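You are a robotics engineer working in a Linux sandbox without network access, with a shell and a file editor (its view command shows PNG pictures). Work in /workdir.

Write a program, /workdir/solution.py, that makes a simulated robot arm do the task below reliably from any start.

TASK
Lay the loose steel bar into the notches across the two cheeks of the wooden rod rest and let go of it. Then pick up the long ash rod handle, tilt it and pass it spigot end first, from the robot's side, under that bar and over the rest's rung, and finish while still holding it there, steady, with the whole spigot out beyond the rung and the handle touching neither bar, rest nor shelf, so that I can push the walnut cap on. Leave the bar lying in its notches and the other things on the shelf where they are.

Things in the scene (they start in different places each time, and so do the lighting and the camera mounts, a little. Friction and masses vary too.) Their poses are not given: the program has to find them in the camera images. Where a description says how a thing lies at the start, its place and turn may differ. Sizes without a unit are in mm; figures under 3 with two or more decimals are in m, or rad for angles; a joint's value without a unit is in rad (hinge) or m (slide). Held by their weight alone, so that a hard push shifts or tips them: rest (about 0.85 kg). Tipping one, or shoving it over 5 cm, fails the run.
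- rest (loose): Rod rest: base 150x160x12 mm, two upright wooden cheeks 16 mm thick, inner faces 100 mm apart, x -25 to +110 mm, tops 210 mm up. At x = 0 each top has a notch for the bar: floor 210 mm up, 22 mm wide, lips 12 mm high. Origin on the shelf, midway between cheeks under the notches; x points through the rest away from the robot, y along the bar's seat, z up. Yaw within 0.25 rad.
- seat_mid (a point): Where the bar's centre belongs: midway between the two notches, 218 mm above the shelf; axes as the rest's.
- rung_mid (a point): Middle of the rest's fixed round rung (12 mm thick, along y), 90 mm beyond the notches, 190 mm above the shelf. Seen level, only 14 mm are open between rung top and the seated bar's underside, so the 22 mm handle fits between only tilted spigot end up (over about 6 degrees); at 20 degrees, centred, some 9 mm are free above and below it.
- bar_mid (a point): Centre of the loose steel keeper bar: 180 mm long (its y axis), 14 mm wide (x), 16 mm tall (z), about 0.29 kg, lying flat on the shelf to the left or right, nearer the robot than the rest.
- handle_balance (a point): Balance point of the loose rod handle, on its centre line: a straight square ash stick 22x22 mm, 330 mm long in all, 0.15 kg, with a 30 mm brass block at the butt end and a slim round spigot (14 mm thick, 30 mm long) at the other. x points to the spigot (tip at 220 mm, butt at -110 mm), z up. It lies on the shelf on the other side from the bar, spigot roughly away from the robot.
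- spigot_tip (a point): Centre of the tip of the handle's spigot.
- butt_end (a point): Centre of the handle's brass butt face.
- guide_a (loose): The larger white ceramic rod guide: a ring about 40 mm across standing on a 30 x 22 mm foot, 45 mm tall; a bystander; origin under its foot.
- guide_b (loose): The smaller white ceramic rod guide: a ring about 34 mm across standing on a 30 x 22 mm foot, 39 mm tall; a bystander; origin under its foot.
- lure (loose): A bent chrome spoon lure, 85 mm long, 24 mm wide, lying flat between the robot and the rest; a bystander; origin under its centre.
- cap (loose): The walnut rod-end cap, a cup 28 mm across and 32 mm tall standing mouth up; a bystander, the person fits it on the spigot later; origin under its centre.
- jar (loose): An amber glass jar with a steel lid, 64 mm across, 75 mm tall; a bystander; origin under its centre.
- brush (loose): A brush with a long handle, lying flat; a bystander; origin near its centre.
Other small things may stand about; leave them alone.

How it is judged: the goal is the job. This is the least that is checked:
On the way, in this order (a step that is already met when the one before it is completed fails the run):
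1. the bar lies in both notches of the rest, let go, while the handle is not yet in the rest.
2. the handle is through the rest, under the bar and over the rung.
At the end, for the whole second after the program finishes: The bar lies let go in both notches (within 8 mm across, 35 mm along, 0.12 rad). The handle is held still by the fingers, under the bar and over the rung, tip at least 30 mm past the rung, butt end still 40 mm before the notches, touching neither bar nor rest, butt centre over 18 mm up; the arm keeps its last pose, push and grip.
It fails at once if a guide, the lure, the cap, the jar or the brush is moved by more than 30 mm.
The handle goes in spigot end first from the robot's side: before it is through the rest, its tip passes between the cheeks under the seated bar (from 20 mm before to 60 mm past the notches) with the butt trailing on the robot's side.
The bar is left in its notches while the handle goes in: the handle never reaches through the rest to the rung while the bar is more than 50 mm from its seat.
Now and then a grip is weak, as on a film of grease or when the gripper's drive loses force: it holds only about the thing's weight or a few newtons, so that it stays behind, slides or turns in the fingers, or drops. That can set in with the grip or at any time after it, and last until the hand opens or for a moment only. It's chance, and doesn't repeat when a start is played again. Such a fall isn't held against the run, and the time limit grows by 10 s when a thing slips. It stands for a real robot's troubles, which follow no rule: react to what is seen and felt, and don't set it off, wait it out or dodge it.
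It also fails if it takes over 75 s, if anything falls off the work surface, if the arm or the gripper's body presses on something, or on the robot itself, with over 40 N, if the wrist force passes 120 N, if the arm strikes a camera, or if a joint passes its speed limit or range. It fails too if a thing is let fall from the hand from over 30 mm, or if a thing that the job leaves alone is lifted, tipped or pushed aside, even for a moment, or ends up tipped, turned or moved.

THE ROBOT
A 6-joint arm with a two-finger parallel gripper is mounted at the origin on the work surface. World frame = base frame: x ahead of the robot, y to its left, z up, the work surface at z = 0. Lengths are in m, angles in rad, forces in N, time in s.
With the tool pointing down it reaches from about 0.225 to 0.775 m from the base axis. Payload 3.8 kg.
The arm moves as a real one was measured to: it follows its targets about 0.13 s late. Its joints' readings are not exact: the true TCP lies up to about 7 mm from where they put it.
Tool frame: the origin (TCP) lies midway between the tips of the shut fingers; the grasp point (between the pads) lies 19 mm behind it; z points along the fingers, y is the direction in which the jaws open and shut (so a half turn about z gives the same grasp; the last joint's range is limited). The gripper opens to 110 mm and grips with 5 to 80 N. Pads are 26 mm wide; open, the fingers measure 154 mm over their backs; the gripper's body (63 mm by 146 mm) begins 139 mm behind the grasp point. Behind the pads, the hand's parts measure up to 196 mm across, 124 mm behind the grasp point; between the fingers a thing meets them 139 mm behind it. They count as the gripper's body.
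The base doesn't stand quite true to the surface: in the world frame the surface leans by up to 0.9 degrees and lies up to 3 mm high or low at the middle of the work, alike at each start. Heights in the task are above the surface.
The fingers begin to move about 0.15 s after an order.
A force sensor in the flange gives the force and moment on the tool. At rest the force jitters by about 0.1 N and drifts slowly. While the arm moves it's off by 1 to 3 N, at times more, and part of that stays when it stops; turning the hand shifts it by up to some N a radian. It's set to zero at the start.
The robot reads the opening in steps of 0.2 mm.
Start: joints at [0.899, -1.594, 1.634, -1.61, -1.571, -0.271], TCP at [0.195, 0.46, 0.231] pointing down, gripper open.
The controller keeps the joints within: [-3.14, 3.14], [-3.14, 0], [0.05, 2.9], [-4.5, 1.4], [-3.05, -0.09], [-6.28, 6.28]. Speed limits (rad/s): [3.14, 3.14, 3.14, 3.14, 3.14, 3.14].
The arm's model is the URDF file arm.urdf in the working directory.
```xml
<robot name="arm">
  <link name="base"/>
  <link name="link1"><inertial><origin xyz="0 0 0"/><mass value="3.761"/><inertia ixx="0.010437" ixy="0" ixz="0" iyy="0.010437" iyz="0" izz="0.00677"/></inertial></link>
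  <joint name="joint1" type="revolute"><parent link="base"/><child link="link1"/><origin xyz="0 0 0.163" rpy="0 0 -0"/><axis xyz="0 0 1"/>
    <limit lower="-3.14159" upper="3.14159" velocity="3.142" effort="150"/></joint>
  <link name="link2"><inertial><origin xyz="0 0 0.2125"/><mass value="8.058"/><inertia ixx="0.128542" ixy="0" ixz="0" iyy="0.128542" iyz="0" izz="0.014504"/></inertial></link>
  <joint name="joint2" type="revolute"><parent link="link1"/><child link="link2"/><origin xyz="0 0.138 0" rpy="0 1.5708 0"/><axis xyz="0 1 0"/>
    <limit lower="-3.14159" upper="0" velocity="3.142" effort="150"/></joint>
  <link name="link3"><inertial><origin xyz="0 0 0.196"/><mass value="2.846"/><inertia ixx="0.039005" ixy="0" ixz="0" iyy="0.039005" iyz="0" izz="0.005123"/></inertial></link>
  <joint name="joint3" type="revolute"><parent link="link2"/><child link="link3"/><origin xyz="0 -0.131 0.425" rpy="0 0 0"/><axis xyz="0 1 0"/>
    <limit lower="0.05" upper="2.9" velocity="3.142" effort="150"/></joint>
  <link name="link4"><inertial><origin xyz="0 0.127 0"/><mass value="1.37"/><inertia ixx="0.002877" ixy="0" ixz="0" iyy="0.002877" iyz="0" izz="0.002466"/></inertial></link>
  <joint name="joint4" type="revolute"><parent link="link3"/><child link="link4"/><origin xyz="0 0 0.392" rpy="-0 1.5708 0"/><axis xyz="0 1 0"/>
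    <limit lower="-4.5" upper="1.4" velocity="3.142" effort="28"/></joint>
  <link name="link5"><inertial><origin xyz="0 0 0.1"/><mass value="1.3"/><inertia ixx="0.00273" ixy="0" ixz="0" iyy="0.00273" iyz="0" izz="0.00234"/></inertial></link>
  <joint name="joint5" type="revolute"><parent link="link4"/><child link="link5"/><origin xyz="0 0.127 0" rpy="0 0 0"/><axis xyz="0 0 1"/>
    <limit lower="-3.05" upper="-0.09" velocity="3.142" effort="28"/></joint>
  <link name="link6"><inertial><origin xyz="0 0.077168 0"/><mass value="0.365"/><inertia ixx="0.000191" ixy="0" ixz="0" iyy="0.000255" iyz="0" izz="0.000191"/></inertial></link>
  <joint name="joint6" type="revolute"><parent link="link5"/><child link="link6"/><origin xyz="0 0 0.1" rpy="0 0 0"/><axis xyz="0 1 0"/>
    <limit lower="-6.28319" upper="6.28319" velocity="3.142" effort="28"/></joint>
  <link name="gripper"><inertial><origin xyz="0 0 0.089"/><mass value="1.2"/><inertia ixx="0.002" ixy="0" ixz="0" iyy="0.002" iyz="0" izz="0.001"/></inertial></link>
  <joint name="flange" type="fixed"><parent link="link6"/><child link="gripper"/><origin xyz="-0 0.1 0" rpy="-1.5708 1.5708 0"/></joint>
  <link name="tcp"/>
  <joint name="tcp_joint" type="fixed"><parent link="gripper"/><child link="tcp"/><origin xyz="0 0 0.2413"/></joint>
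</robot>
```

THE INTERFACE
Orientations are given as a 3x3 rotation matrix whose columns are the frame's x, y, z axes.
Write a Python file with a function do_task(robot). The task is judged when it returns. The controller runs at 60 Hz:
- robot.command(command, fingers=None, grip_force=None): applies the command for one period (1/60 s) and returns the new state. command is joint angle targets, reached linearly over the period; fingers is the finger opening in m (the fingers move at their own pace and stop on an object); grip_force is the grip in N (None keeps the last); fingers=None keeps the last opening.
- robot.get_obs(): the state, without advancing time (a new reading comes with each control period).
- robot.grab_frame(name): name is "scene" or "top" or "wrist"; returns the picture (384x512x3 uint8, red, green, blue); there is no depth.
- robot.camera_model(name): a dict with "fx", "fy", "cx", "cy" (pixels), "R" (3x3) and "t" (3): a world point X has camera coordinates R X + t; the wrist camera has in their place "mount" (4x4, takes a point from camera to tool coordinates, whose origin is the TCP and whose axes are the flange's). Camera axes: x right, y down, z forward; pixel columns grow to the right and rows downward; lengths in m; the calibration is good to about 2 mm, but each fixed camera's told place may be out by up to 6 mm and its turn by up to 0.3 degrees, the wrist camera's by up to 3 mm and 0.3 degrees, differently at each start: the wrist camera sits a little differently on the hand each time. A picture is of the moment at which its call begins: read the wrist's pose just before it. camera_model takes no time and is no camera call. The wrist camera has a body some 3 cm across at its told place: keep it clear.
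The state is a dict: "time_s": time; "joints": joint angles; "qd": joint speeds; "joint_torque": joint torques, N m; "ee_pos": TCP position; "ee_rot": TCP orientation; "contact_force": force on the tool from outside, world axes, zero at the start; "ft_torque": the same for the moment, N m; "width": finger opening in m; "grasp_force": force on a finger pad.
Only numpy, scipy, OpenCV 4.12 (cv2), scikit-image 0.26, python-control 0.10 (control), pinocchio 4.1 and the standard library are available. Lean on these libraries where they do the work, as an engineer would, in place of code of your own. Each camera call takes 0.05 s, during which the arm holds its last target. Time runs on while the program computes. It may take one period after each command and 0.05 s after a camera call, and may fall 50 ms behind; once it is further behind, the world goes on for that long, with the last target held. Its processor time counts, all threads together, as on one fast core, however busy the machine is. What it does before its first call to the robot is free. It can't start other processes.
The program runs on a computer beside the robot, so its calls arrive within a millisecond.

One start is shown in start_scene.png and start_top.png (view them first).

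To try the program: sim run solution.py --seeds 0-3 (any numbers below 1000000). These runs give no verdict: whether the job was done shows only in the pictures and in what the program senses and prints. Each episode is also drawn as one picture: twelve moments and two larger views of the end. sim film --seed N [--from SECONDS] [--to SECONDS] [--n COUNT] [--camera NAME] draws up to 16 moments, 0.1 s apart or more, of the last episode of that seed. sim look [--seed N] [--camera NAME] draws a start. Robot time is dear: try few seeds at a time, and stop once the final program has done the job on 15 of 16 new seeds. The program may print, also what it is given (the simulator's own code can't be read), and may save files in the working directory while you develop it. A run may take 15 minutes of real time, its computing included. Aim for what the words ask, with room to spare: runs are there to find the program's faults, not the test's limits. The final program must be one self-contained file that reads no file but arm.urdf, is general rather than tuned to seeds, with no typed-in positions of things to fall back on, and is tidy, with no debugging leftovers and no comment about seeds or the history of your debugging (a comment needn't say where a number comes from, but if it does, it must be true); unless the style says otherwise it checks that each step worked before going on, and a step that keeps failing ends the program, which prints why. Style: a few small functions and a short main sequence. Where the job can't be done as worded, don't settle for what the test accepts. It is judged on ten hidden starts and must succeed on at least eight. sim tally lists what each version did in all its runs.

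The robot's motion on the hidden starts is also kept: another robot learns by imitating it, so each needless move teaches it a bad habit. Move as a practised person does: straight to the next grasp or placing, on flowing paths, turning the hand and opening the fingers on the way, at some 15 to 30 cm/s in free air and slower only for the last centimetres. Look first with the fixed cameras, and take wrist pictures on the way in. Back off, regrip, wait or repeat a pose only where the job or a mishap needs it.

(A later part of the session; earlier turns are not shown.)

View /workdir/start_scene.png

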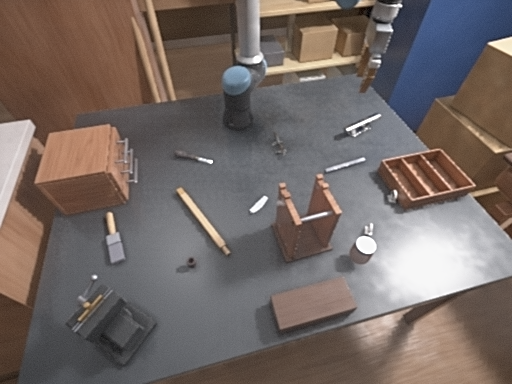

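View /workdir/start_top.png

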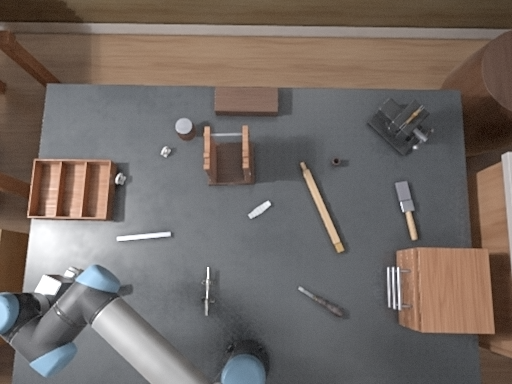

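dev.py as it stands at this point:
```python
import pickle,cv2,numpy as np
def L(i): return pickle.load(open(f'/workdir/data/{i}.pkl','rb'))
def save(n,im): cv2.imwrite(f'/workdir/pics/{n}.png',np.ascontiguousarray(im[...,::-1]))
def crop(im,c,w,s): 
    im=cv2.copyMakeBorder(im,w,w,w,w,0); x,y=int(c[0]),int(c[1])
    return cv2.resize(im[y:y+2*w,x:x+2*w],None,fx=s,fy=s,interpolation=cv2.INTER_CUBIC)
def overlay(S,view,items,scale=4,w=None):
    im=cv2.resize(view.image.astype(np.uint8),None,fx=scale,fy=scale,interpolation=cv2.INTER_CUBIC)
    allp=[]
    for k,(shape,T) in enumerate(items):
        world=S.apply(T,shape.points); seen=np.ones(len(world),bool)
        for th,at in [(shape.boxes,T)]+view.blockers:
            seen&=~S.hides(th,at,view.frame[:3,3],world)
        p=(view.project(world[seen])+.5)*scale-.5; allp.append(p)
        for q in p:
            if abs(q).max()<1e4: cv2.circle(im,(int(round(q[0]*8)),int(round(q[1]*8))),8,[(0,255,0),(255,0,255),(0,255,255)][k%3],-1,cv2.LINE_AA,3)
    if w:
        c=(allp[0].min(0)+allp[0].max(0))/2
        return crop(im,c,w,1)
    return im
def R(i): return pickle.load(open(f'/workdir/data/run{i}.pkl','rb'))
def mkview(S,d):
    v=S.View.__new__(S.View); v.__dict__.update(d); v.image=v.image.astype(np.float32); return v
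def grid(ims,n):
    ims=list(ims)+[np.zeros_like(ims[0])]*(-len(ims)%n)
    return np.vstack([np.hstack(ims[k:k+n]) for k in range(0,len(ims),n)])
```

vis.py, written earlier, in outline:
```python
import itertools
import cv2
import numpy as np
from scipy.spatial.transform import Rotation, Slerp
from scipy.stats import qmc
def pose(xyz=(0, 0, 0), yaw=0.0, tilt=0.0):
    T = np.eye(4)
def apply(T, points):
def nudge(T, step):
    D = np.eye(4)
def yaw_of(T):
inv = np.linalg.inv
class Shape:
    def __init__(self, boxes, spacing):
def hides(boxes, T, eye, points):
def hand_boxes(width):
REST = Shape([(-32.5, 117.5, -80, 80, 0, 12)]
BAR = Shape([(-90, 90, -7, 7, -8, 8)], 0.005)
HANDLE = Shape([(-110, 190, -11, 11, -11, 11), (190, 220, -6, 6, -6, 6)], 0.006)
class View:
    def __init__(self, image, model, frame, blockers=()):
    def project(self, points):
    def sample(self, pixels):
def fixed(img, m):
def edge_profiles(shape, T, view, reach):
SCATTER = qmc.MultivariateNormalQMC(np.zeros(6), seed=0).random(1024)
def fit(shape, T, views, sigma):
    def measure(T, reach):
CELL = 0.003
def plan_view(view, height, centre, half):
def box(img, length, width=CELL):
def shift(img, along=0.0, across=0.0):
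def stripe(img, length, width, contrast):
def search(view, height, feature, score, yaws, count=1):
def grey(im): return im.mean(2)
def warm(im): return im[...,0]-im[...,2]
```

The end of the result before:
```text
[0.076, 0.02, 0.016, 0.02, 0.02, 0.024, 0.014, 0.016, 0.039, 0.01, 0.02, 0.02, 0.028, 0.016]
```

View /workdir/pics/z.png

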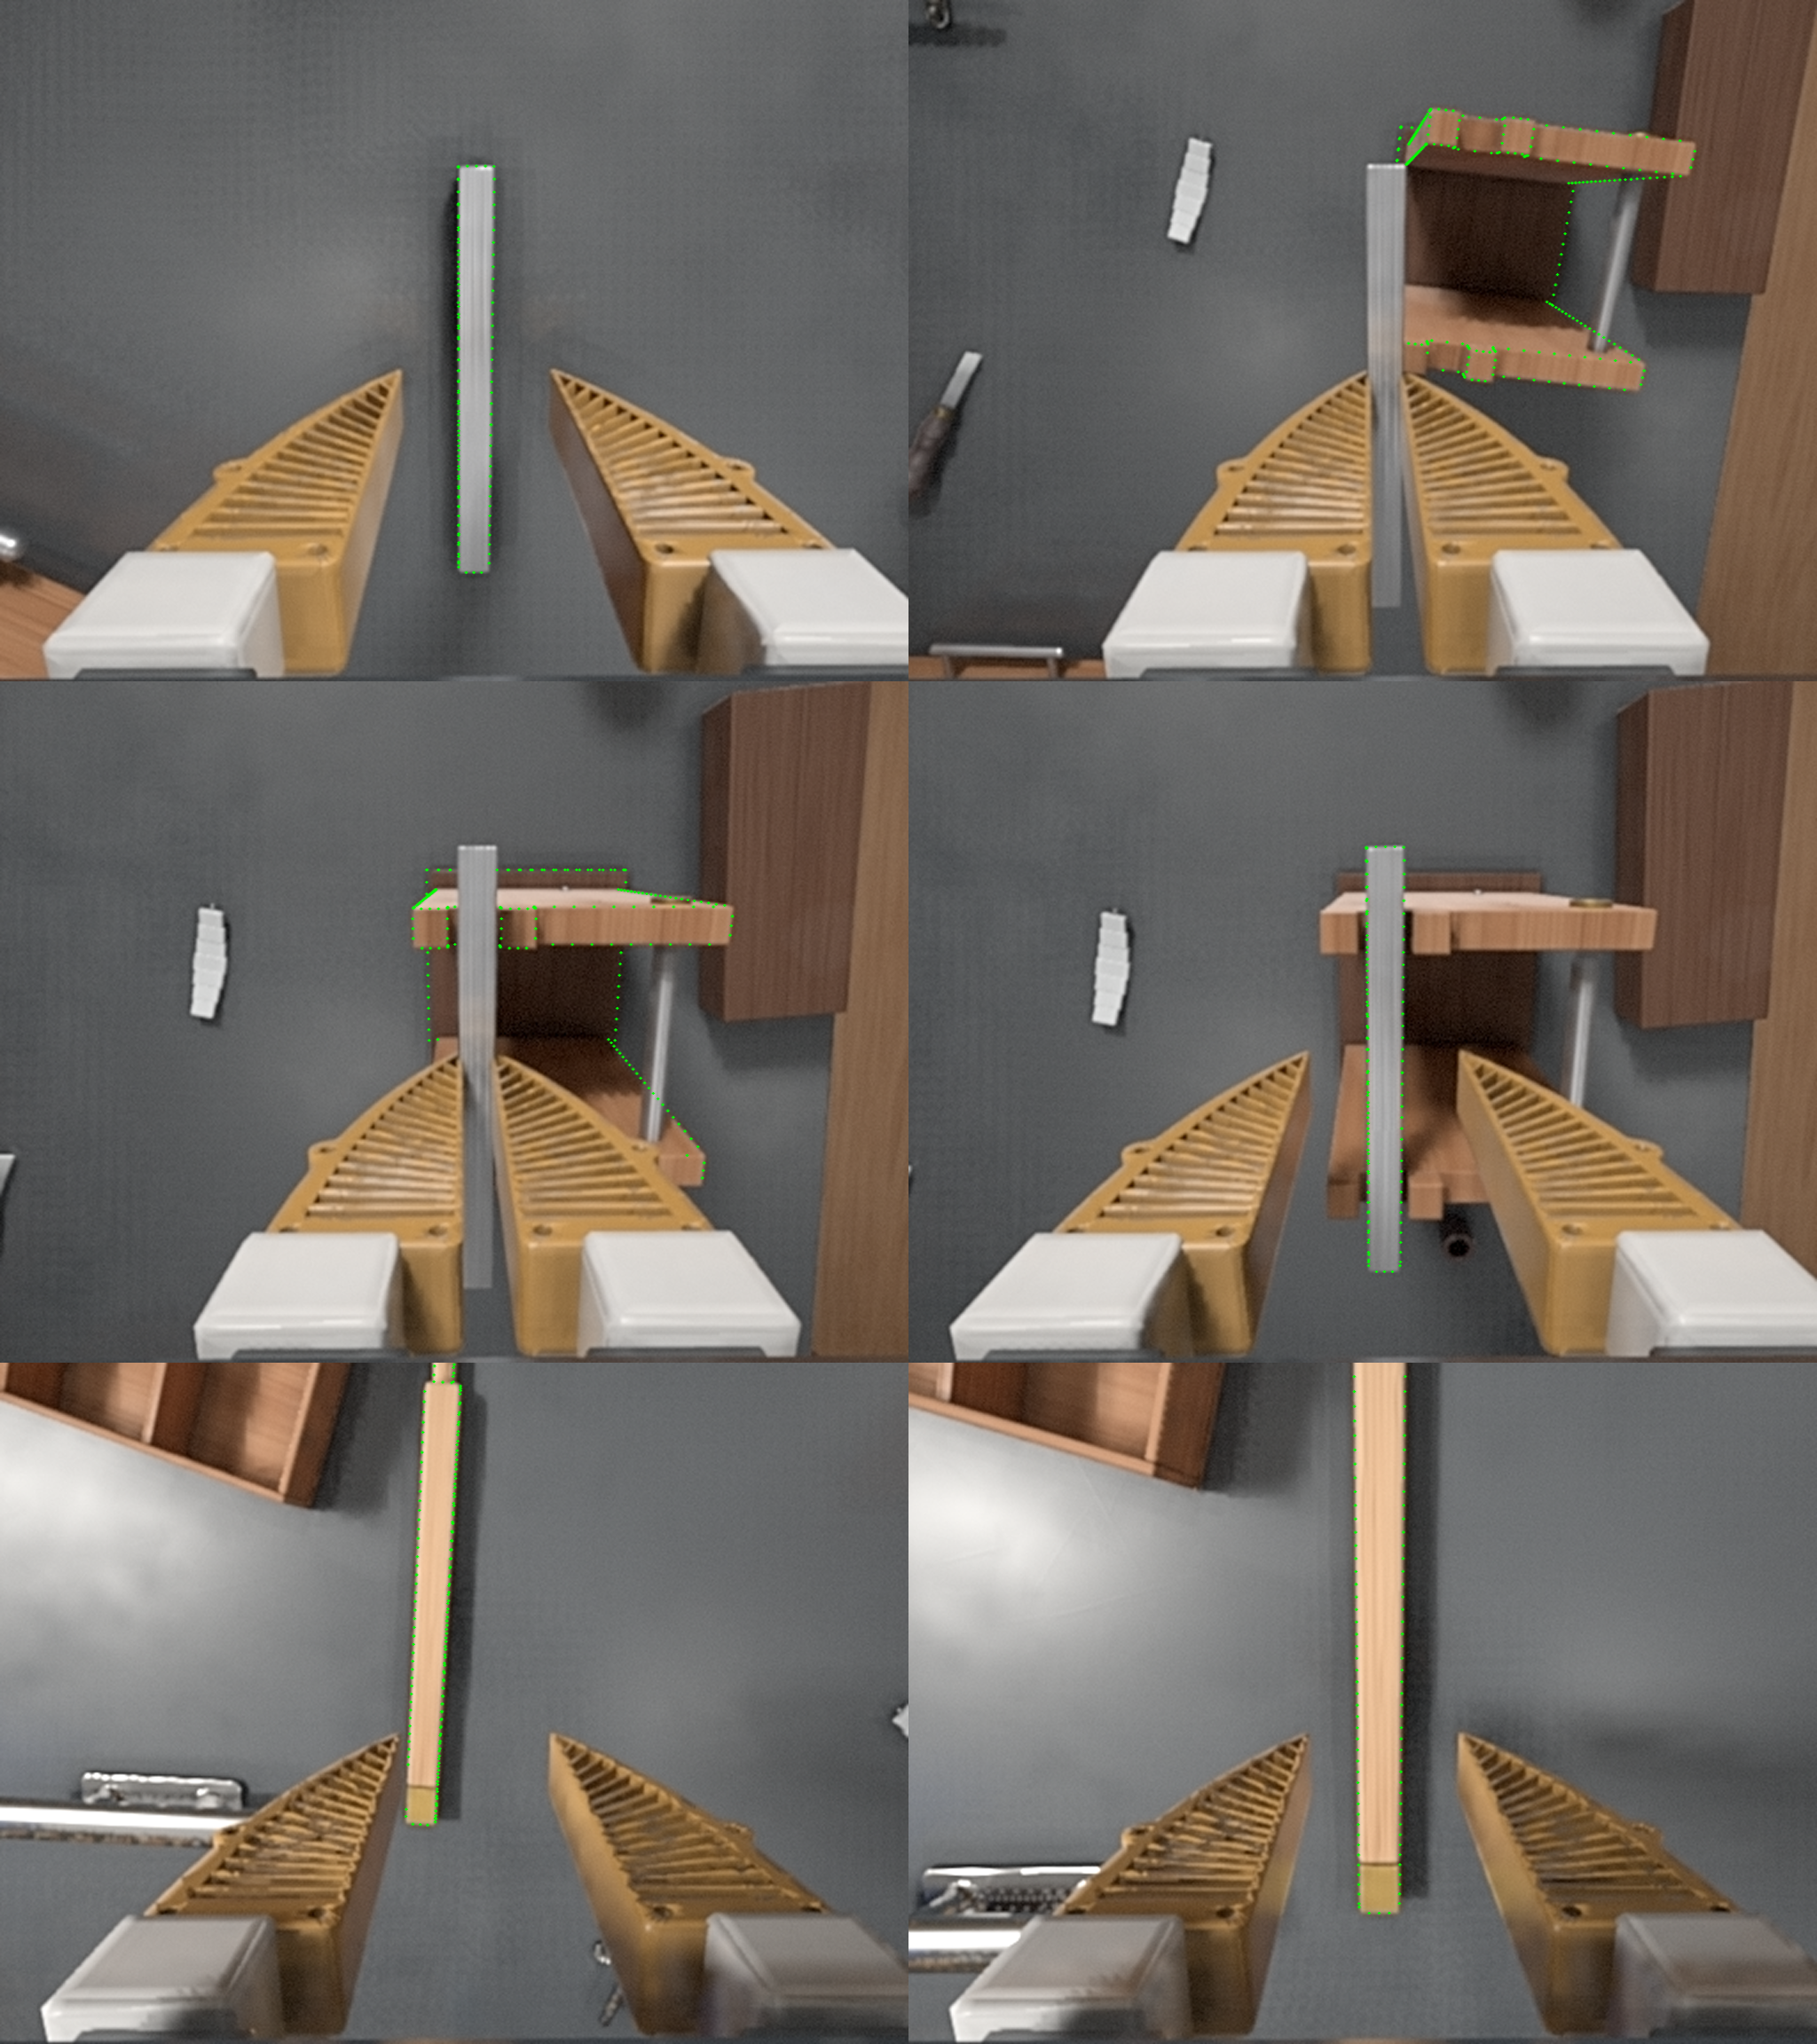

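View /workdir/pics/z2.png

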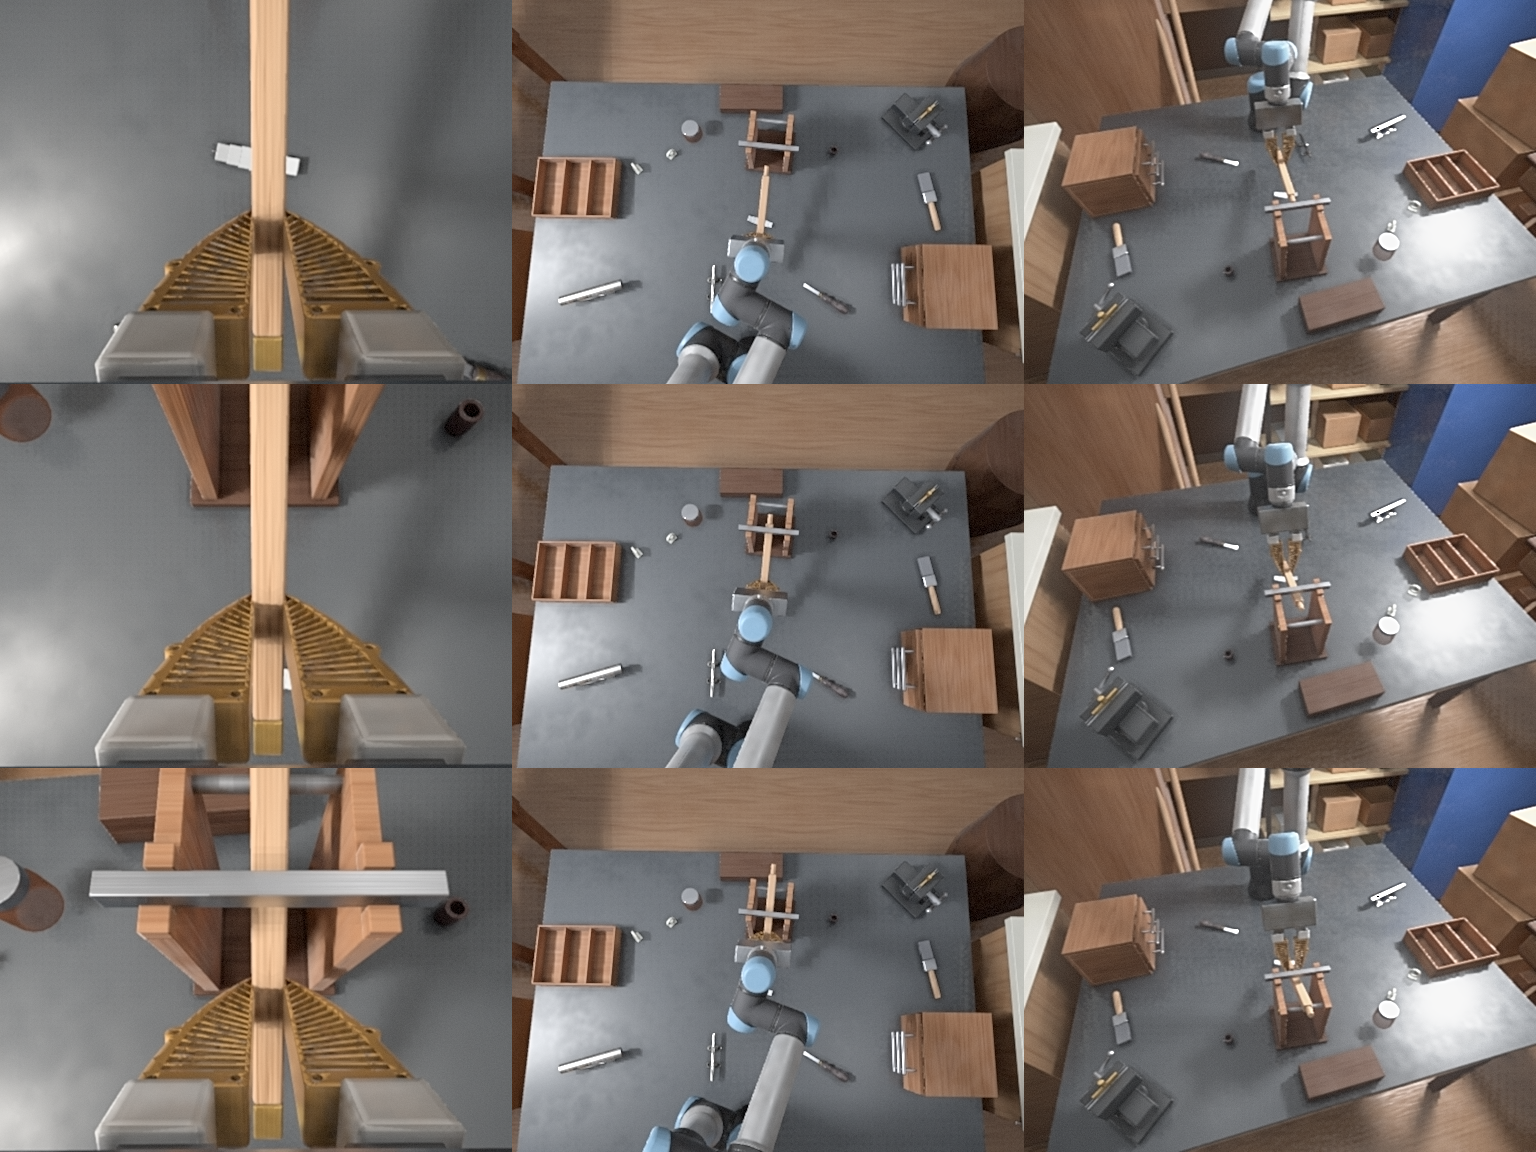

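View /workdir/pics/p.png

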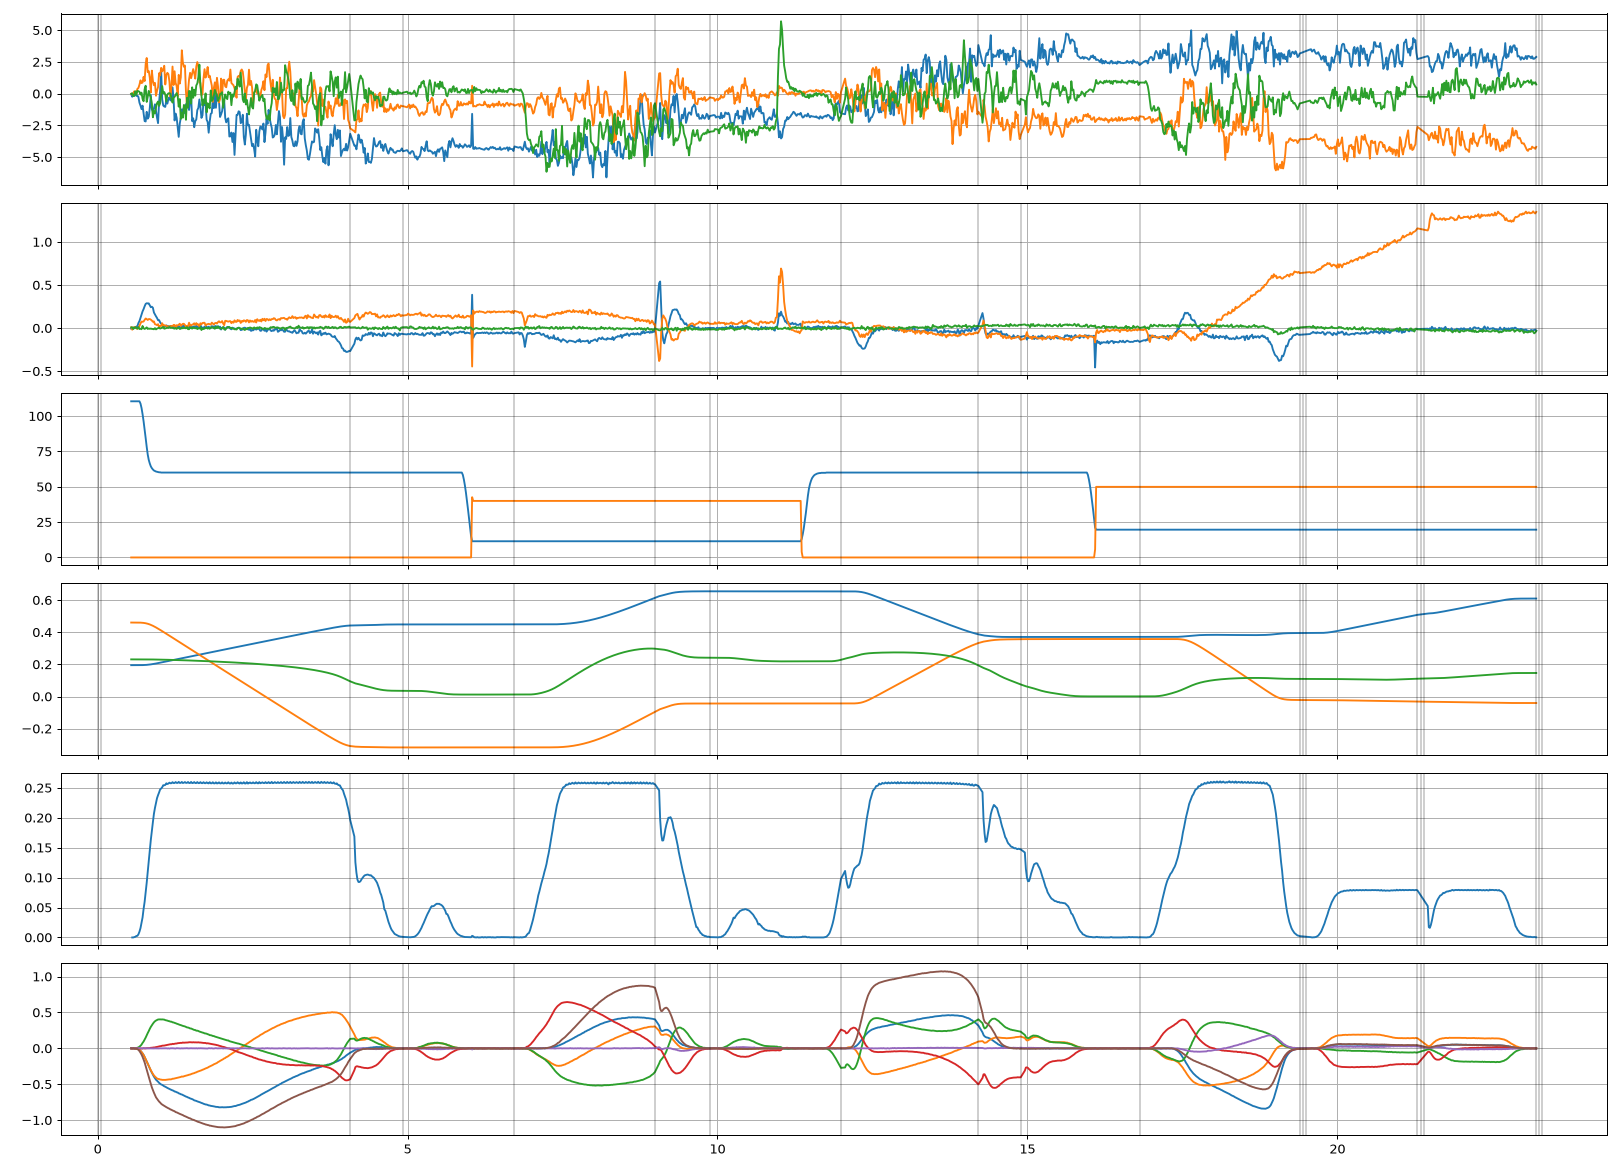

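```bash
cd /workdir; cat > t4.py <<'E'
from dev import *; import vis as S; from vis import *
np.set_printoptions(precision=3,suppress=True,linewidth=200)
r=R(0)
fs=[f for f in r['fits'] if f['shape']=='REST' and f['t']>0]
def wv(fr):
    n,o,m,im=fr; T=np.eye(4);T[:3,:3]=o['ee_rot'];T[:3,3]=o['ee_pos']
    v=View(im,m,T@m['mount'],[(hand_boxes(o['width']),T)]); v.tool=T; return v
W=[wv(f) for f in r['f'] if f[0]=='wrist']
rest=fs[-1]['out'][0]
for x0 in (-37,-35,-32.5,-31,-30,-28):
    sh=Shape([(x0,x0+150,-80,80,0,12)]+(REST.boxes[1:].reshape(-1,6)*1000).tolist(),.009)
    print(x0,[round(fit(sh,f['out'][0],[mkview(S,f['views'][0])],[.002]*3+[.005]*3)[1],3) for f in fs],[round(fit(sh,rest,[v],[.002]*3+[.005]*3)[1],3) for v in (W[5],W[-2],W[-1])],
     np.mean([fit(sh,pose(p,y),[fixed(L(i)[c],L(i)[c+'_m'])],[.006]*3+[.01]*3)[1] for c in ('top','scene') for i,p,y in ((0,(.652,-.044,0),-.09),(4,(.661,.059,0),-.215),(5,(.658,-.011,0),.2))]))
H=Shape([(-110,-80.3,-11,11,-11,11),(-79.7,190,-11,11,-11,11),(190,220,-6,6,-6,6)],.006)
grip=pose((0,0,-.007),np.pi)@np.diag([1.,-1,-1,1])
for v in W[-4:]:
    for d in ([0]*6,[.01,0,.005,0,.08,0],[-.015,0,.005,0,-.12,0]):
        T0=v.tool@inv(grip)
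        T,q=fit(H,nudge(T0,np.array(d)),[v],(.012,.002,.005,.01,.08,.005)); D=inv(T0)@T
        print(D[:3,3]*1000,Rotation.from_matrix(D[:3,:3]).as_rotvec(),round(q,2))
for v in W[-2:]:
    v.blockers+=[(H.boxes,v.tool@inv(grip)),(BAR.boxes,rest@pose((0,0,.218),np.pi/2))]
    T,q=fit(REST,rest,[v],[.004]*3+[.005]*3);D=inv(rest)@T
    print('rest',(D@[0,0,.2,1])[:3]*1000,Rotation.from_matrix(D[:3,:3]).as_rotvec(),round(q,2))
E
python3 t4.py
```

```text
-37 [np.float64(0.74), np.float64(0.677)] [np.float64(0.705), np.float64(0.532), np.float64(0.659)] 0.764060327118489
-35 [np.float64(0.752), np.float64(0.717)] [np.float64(0.706), np.float64(0.625), np.float64(0.669)] 0.7557558503352917
-32.5 [np.float64(0.736), np.float64(0.677)] [np.float64(0.702), np.float64(0.642), np.float64(0.656)] 0.7624792764436868
-31 [np.float64(0.757), np.float64(0.705)] [np.float64(0.721), np.float64(0.585), np.float64(0.658)] 0.7673052891929909
-30 [np.float64(0.753), np.float64(0.693)] [np.float64(0.714), np.float64(0.569), np.float64(0.675)] 0.767636217229302
-28 [np.float64(0.753), np.float64(0.704)] [np.float64(0.732), np.float64(0.574), np.float64(0.68)] 0.7817029117576246
[ 2.591 -0.274  1.613] [0.    0.012 0.   ] 0.96
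[ 5.736 -0.157  3.758] [ 0.     0.04  -0.001] 0.96
[ 1.079 -0.316  0.994] [ 0.    -0.006  0.001] 0.96
[-3.178  0.409 -6.74 ] [ 0.     0.03  -0.003] 0.89
[ 2.01   0.621 -2.759] [-0.     0.071 -0.005] 0.82
[-3.692  0.382 -6.244] [ 0.     0.013 -0.002] 0.84
[-3.965  0.152 -3.038] [ 0.    -0.041 -0.002] 0.77
[1.473 0.241 1.309] [-0.    -0.006 -0.004] 0.72
[-5.237  0.097 -3.457] [ 0.    -0.057 -0.002] 0.79
[-2.996  0.235 -2.818] [ 0.    -0.027 -0.003] 0.62
[ 7.743 -0.118  5.044] [ 0.     0.057 -0.   ] 0.75
[-4.757  0.032 -0.807] [ 0.    -0.085 -0.003] 0.66
rest [ -1.664   1.05  204.414] [-0.001 -0.001 -0.001] 0.63
rest [ -1.862   0.75  200.947] [0.001 0.002 0.002] 0.74
```

```bash
cd /workdir; cat >> t4.py <<'E'
ims=[]
for v in W[-4:]:
    v.blockers=v.blockers[:1]
    T=v.tool@inv(grip)
    ims.append(overlay(S,v,[(H,T)],4)[:,225*4:315*4])
save('z',np.hstack(ims))
print()
F=r['f']
def reg(fr0,fr):
    v=fixed(fr0[3],fr0[2]); T,q=fit(REST,rest,[v],[.008]*3+[.004]*3)
    v=fixed(fr[3],fr[2]); v.frame=rest@inv(T)@v.frame
    o=fr[1];t=np.eye(4);t[:3,:3]=o['ee_rot'];t[:3,3]=o['ee_pos']
    v.blockers=[(hand_boxes(o['width']),np.eye(4)),(REST.boxes,inv(t)@rest),(BAR.boxes,inv(t)@rest@pose((0,0,.218),np.pi/2))]; v.frame=inv(t)@v.frame
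    return v
for k in (-9,-6,-3):
    w=wv(F[k]); w.frame=inv(w.tool)@w.frame; w.blockers=[(w.blockers[0][0],np.eye(4)),(BAR.boxes,inv(w.tool)@rest@pose((0,0,.218),np.pi/2))]
    vs=[w,reg(F[0],F[k+1]),reg(F[1],F[k+2])]
    for use in (vs,vs[1:]):
      for d in ([0]*6,[.01,0,.005,0,.08,0],[-.015,0,.005,0,-.12,0]):
        T0=inv(grip)
        T,q=fit(H,nudge(T0,np.array(d)),use,(.012,.002,.005,.01,.08,.005)); D=inv(T0)@T
        print(k,len(use),D[:3,3]*1000,(D@[.22,0,0,1])[:3]*1000,Rotation.from_matrix(D[:3,:3]).as_rotvec(),round(q,2))
E
python3 t4.py | tail -18
```

View /workdir/pics/z.png

```text
-9 3 [2.034 1.076 1.188] [222.029   0.716  -0.169] [ 0.004  0.006 -0.002] 0.77
-9 3 [2.306 1.07  1.614] [222.3     0.647   0.016] [ 0.004  0.007 -0.002] 0.78
-9 3 [-10.748   1.037   0.499] [209.245   0.732   2.133] [ 0.005 -0.007 -0.001] 0.69
-9 2 [2.483 0.961 1.589] [222.479   0.818   0.345] [ 0.004  0.006 -0.001] 0.8
-9 2 [3.399 0.82  2.835] [223.39    0.731   0.859] [ 0.004  0.009 -0.   ] 0.8
-9 2 [0.499 0.782 3.094] [220.493   0.374   4.694] [ 0.005 -0.007 -0.002] 0.76
-6 3 [2.003 0.3   1.125] [221.997  -0.58   -0.109] [ 0.001  0.006 -0.004] 0.8
-6 3 [2.367 0.252 1.547] [222.36   -0.536  -0.047] [ 0.001  0.007 -0.004] 0.78
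-6 3 [-4.421  0.304  0.178] [215.505  -0.52    5.819] [ 0.002 -0.026 -0.004] 0.76
-6 2 [2.164 0.271 0.886] [222.158  -0.193  -0.573] [ 0.     0.007 -0.002] 0.77
-6 2 [2.208 0.02  2.84 ] [222.177  -0.21   -0.855] [ 0.     0.017 -0.001] 0.78
-6 2 [-22.465   0.034   0.791] [197.284  -0.329  11.29 ] [ 0.002 -0.048 -0.002] 0.73
-3 3 [ 0.525  0.261 -0.809] [220.513  -0.866  -2.799] [-0.003  0.009 -0.005] 0.78
-3 3 [ 1.023  0.149 -0.177] [221.007  -0.85   -2.595] [-0.003  0.011 -0.005] 0.77
-3 3 [-24.767  -0.193   2.245] [195.2    -0.21   -1.558] [-0.     0.017 -0.   ] 0.61
-3 2 [ 0.838 -0.8    2.908] [220.768  -1.1    -2.641] [-0.     0.025 -0.001] 0.8
-3 2 [ 0.807 -1.01   5.965] [220.627  -1.194  -2.932] [ 0.001  0.04  -0.001] 0.8
-3 2 [ 0.532 -1.036  5.223] [220.423  -1.441  -1.697] [ 0.001  0.031 -0.002] 0.8
```

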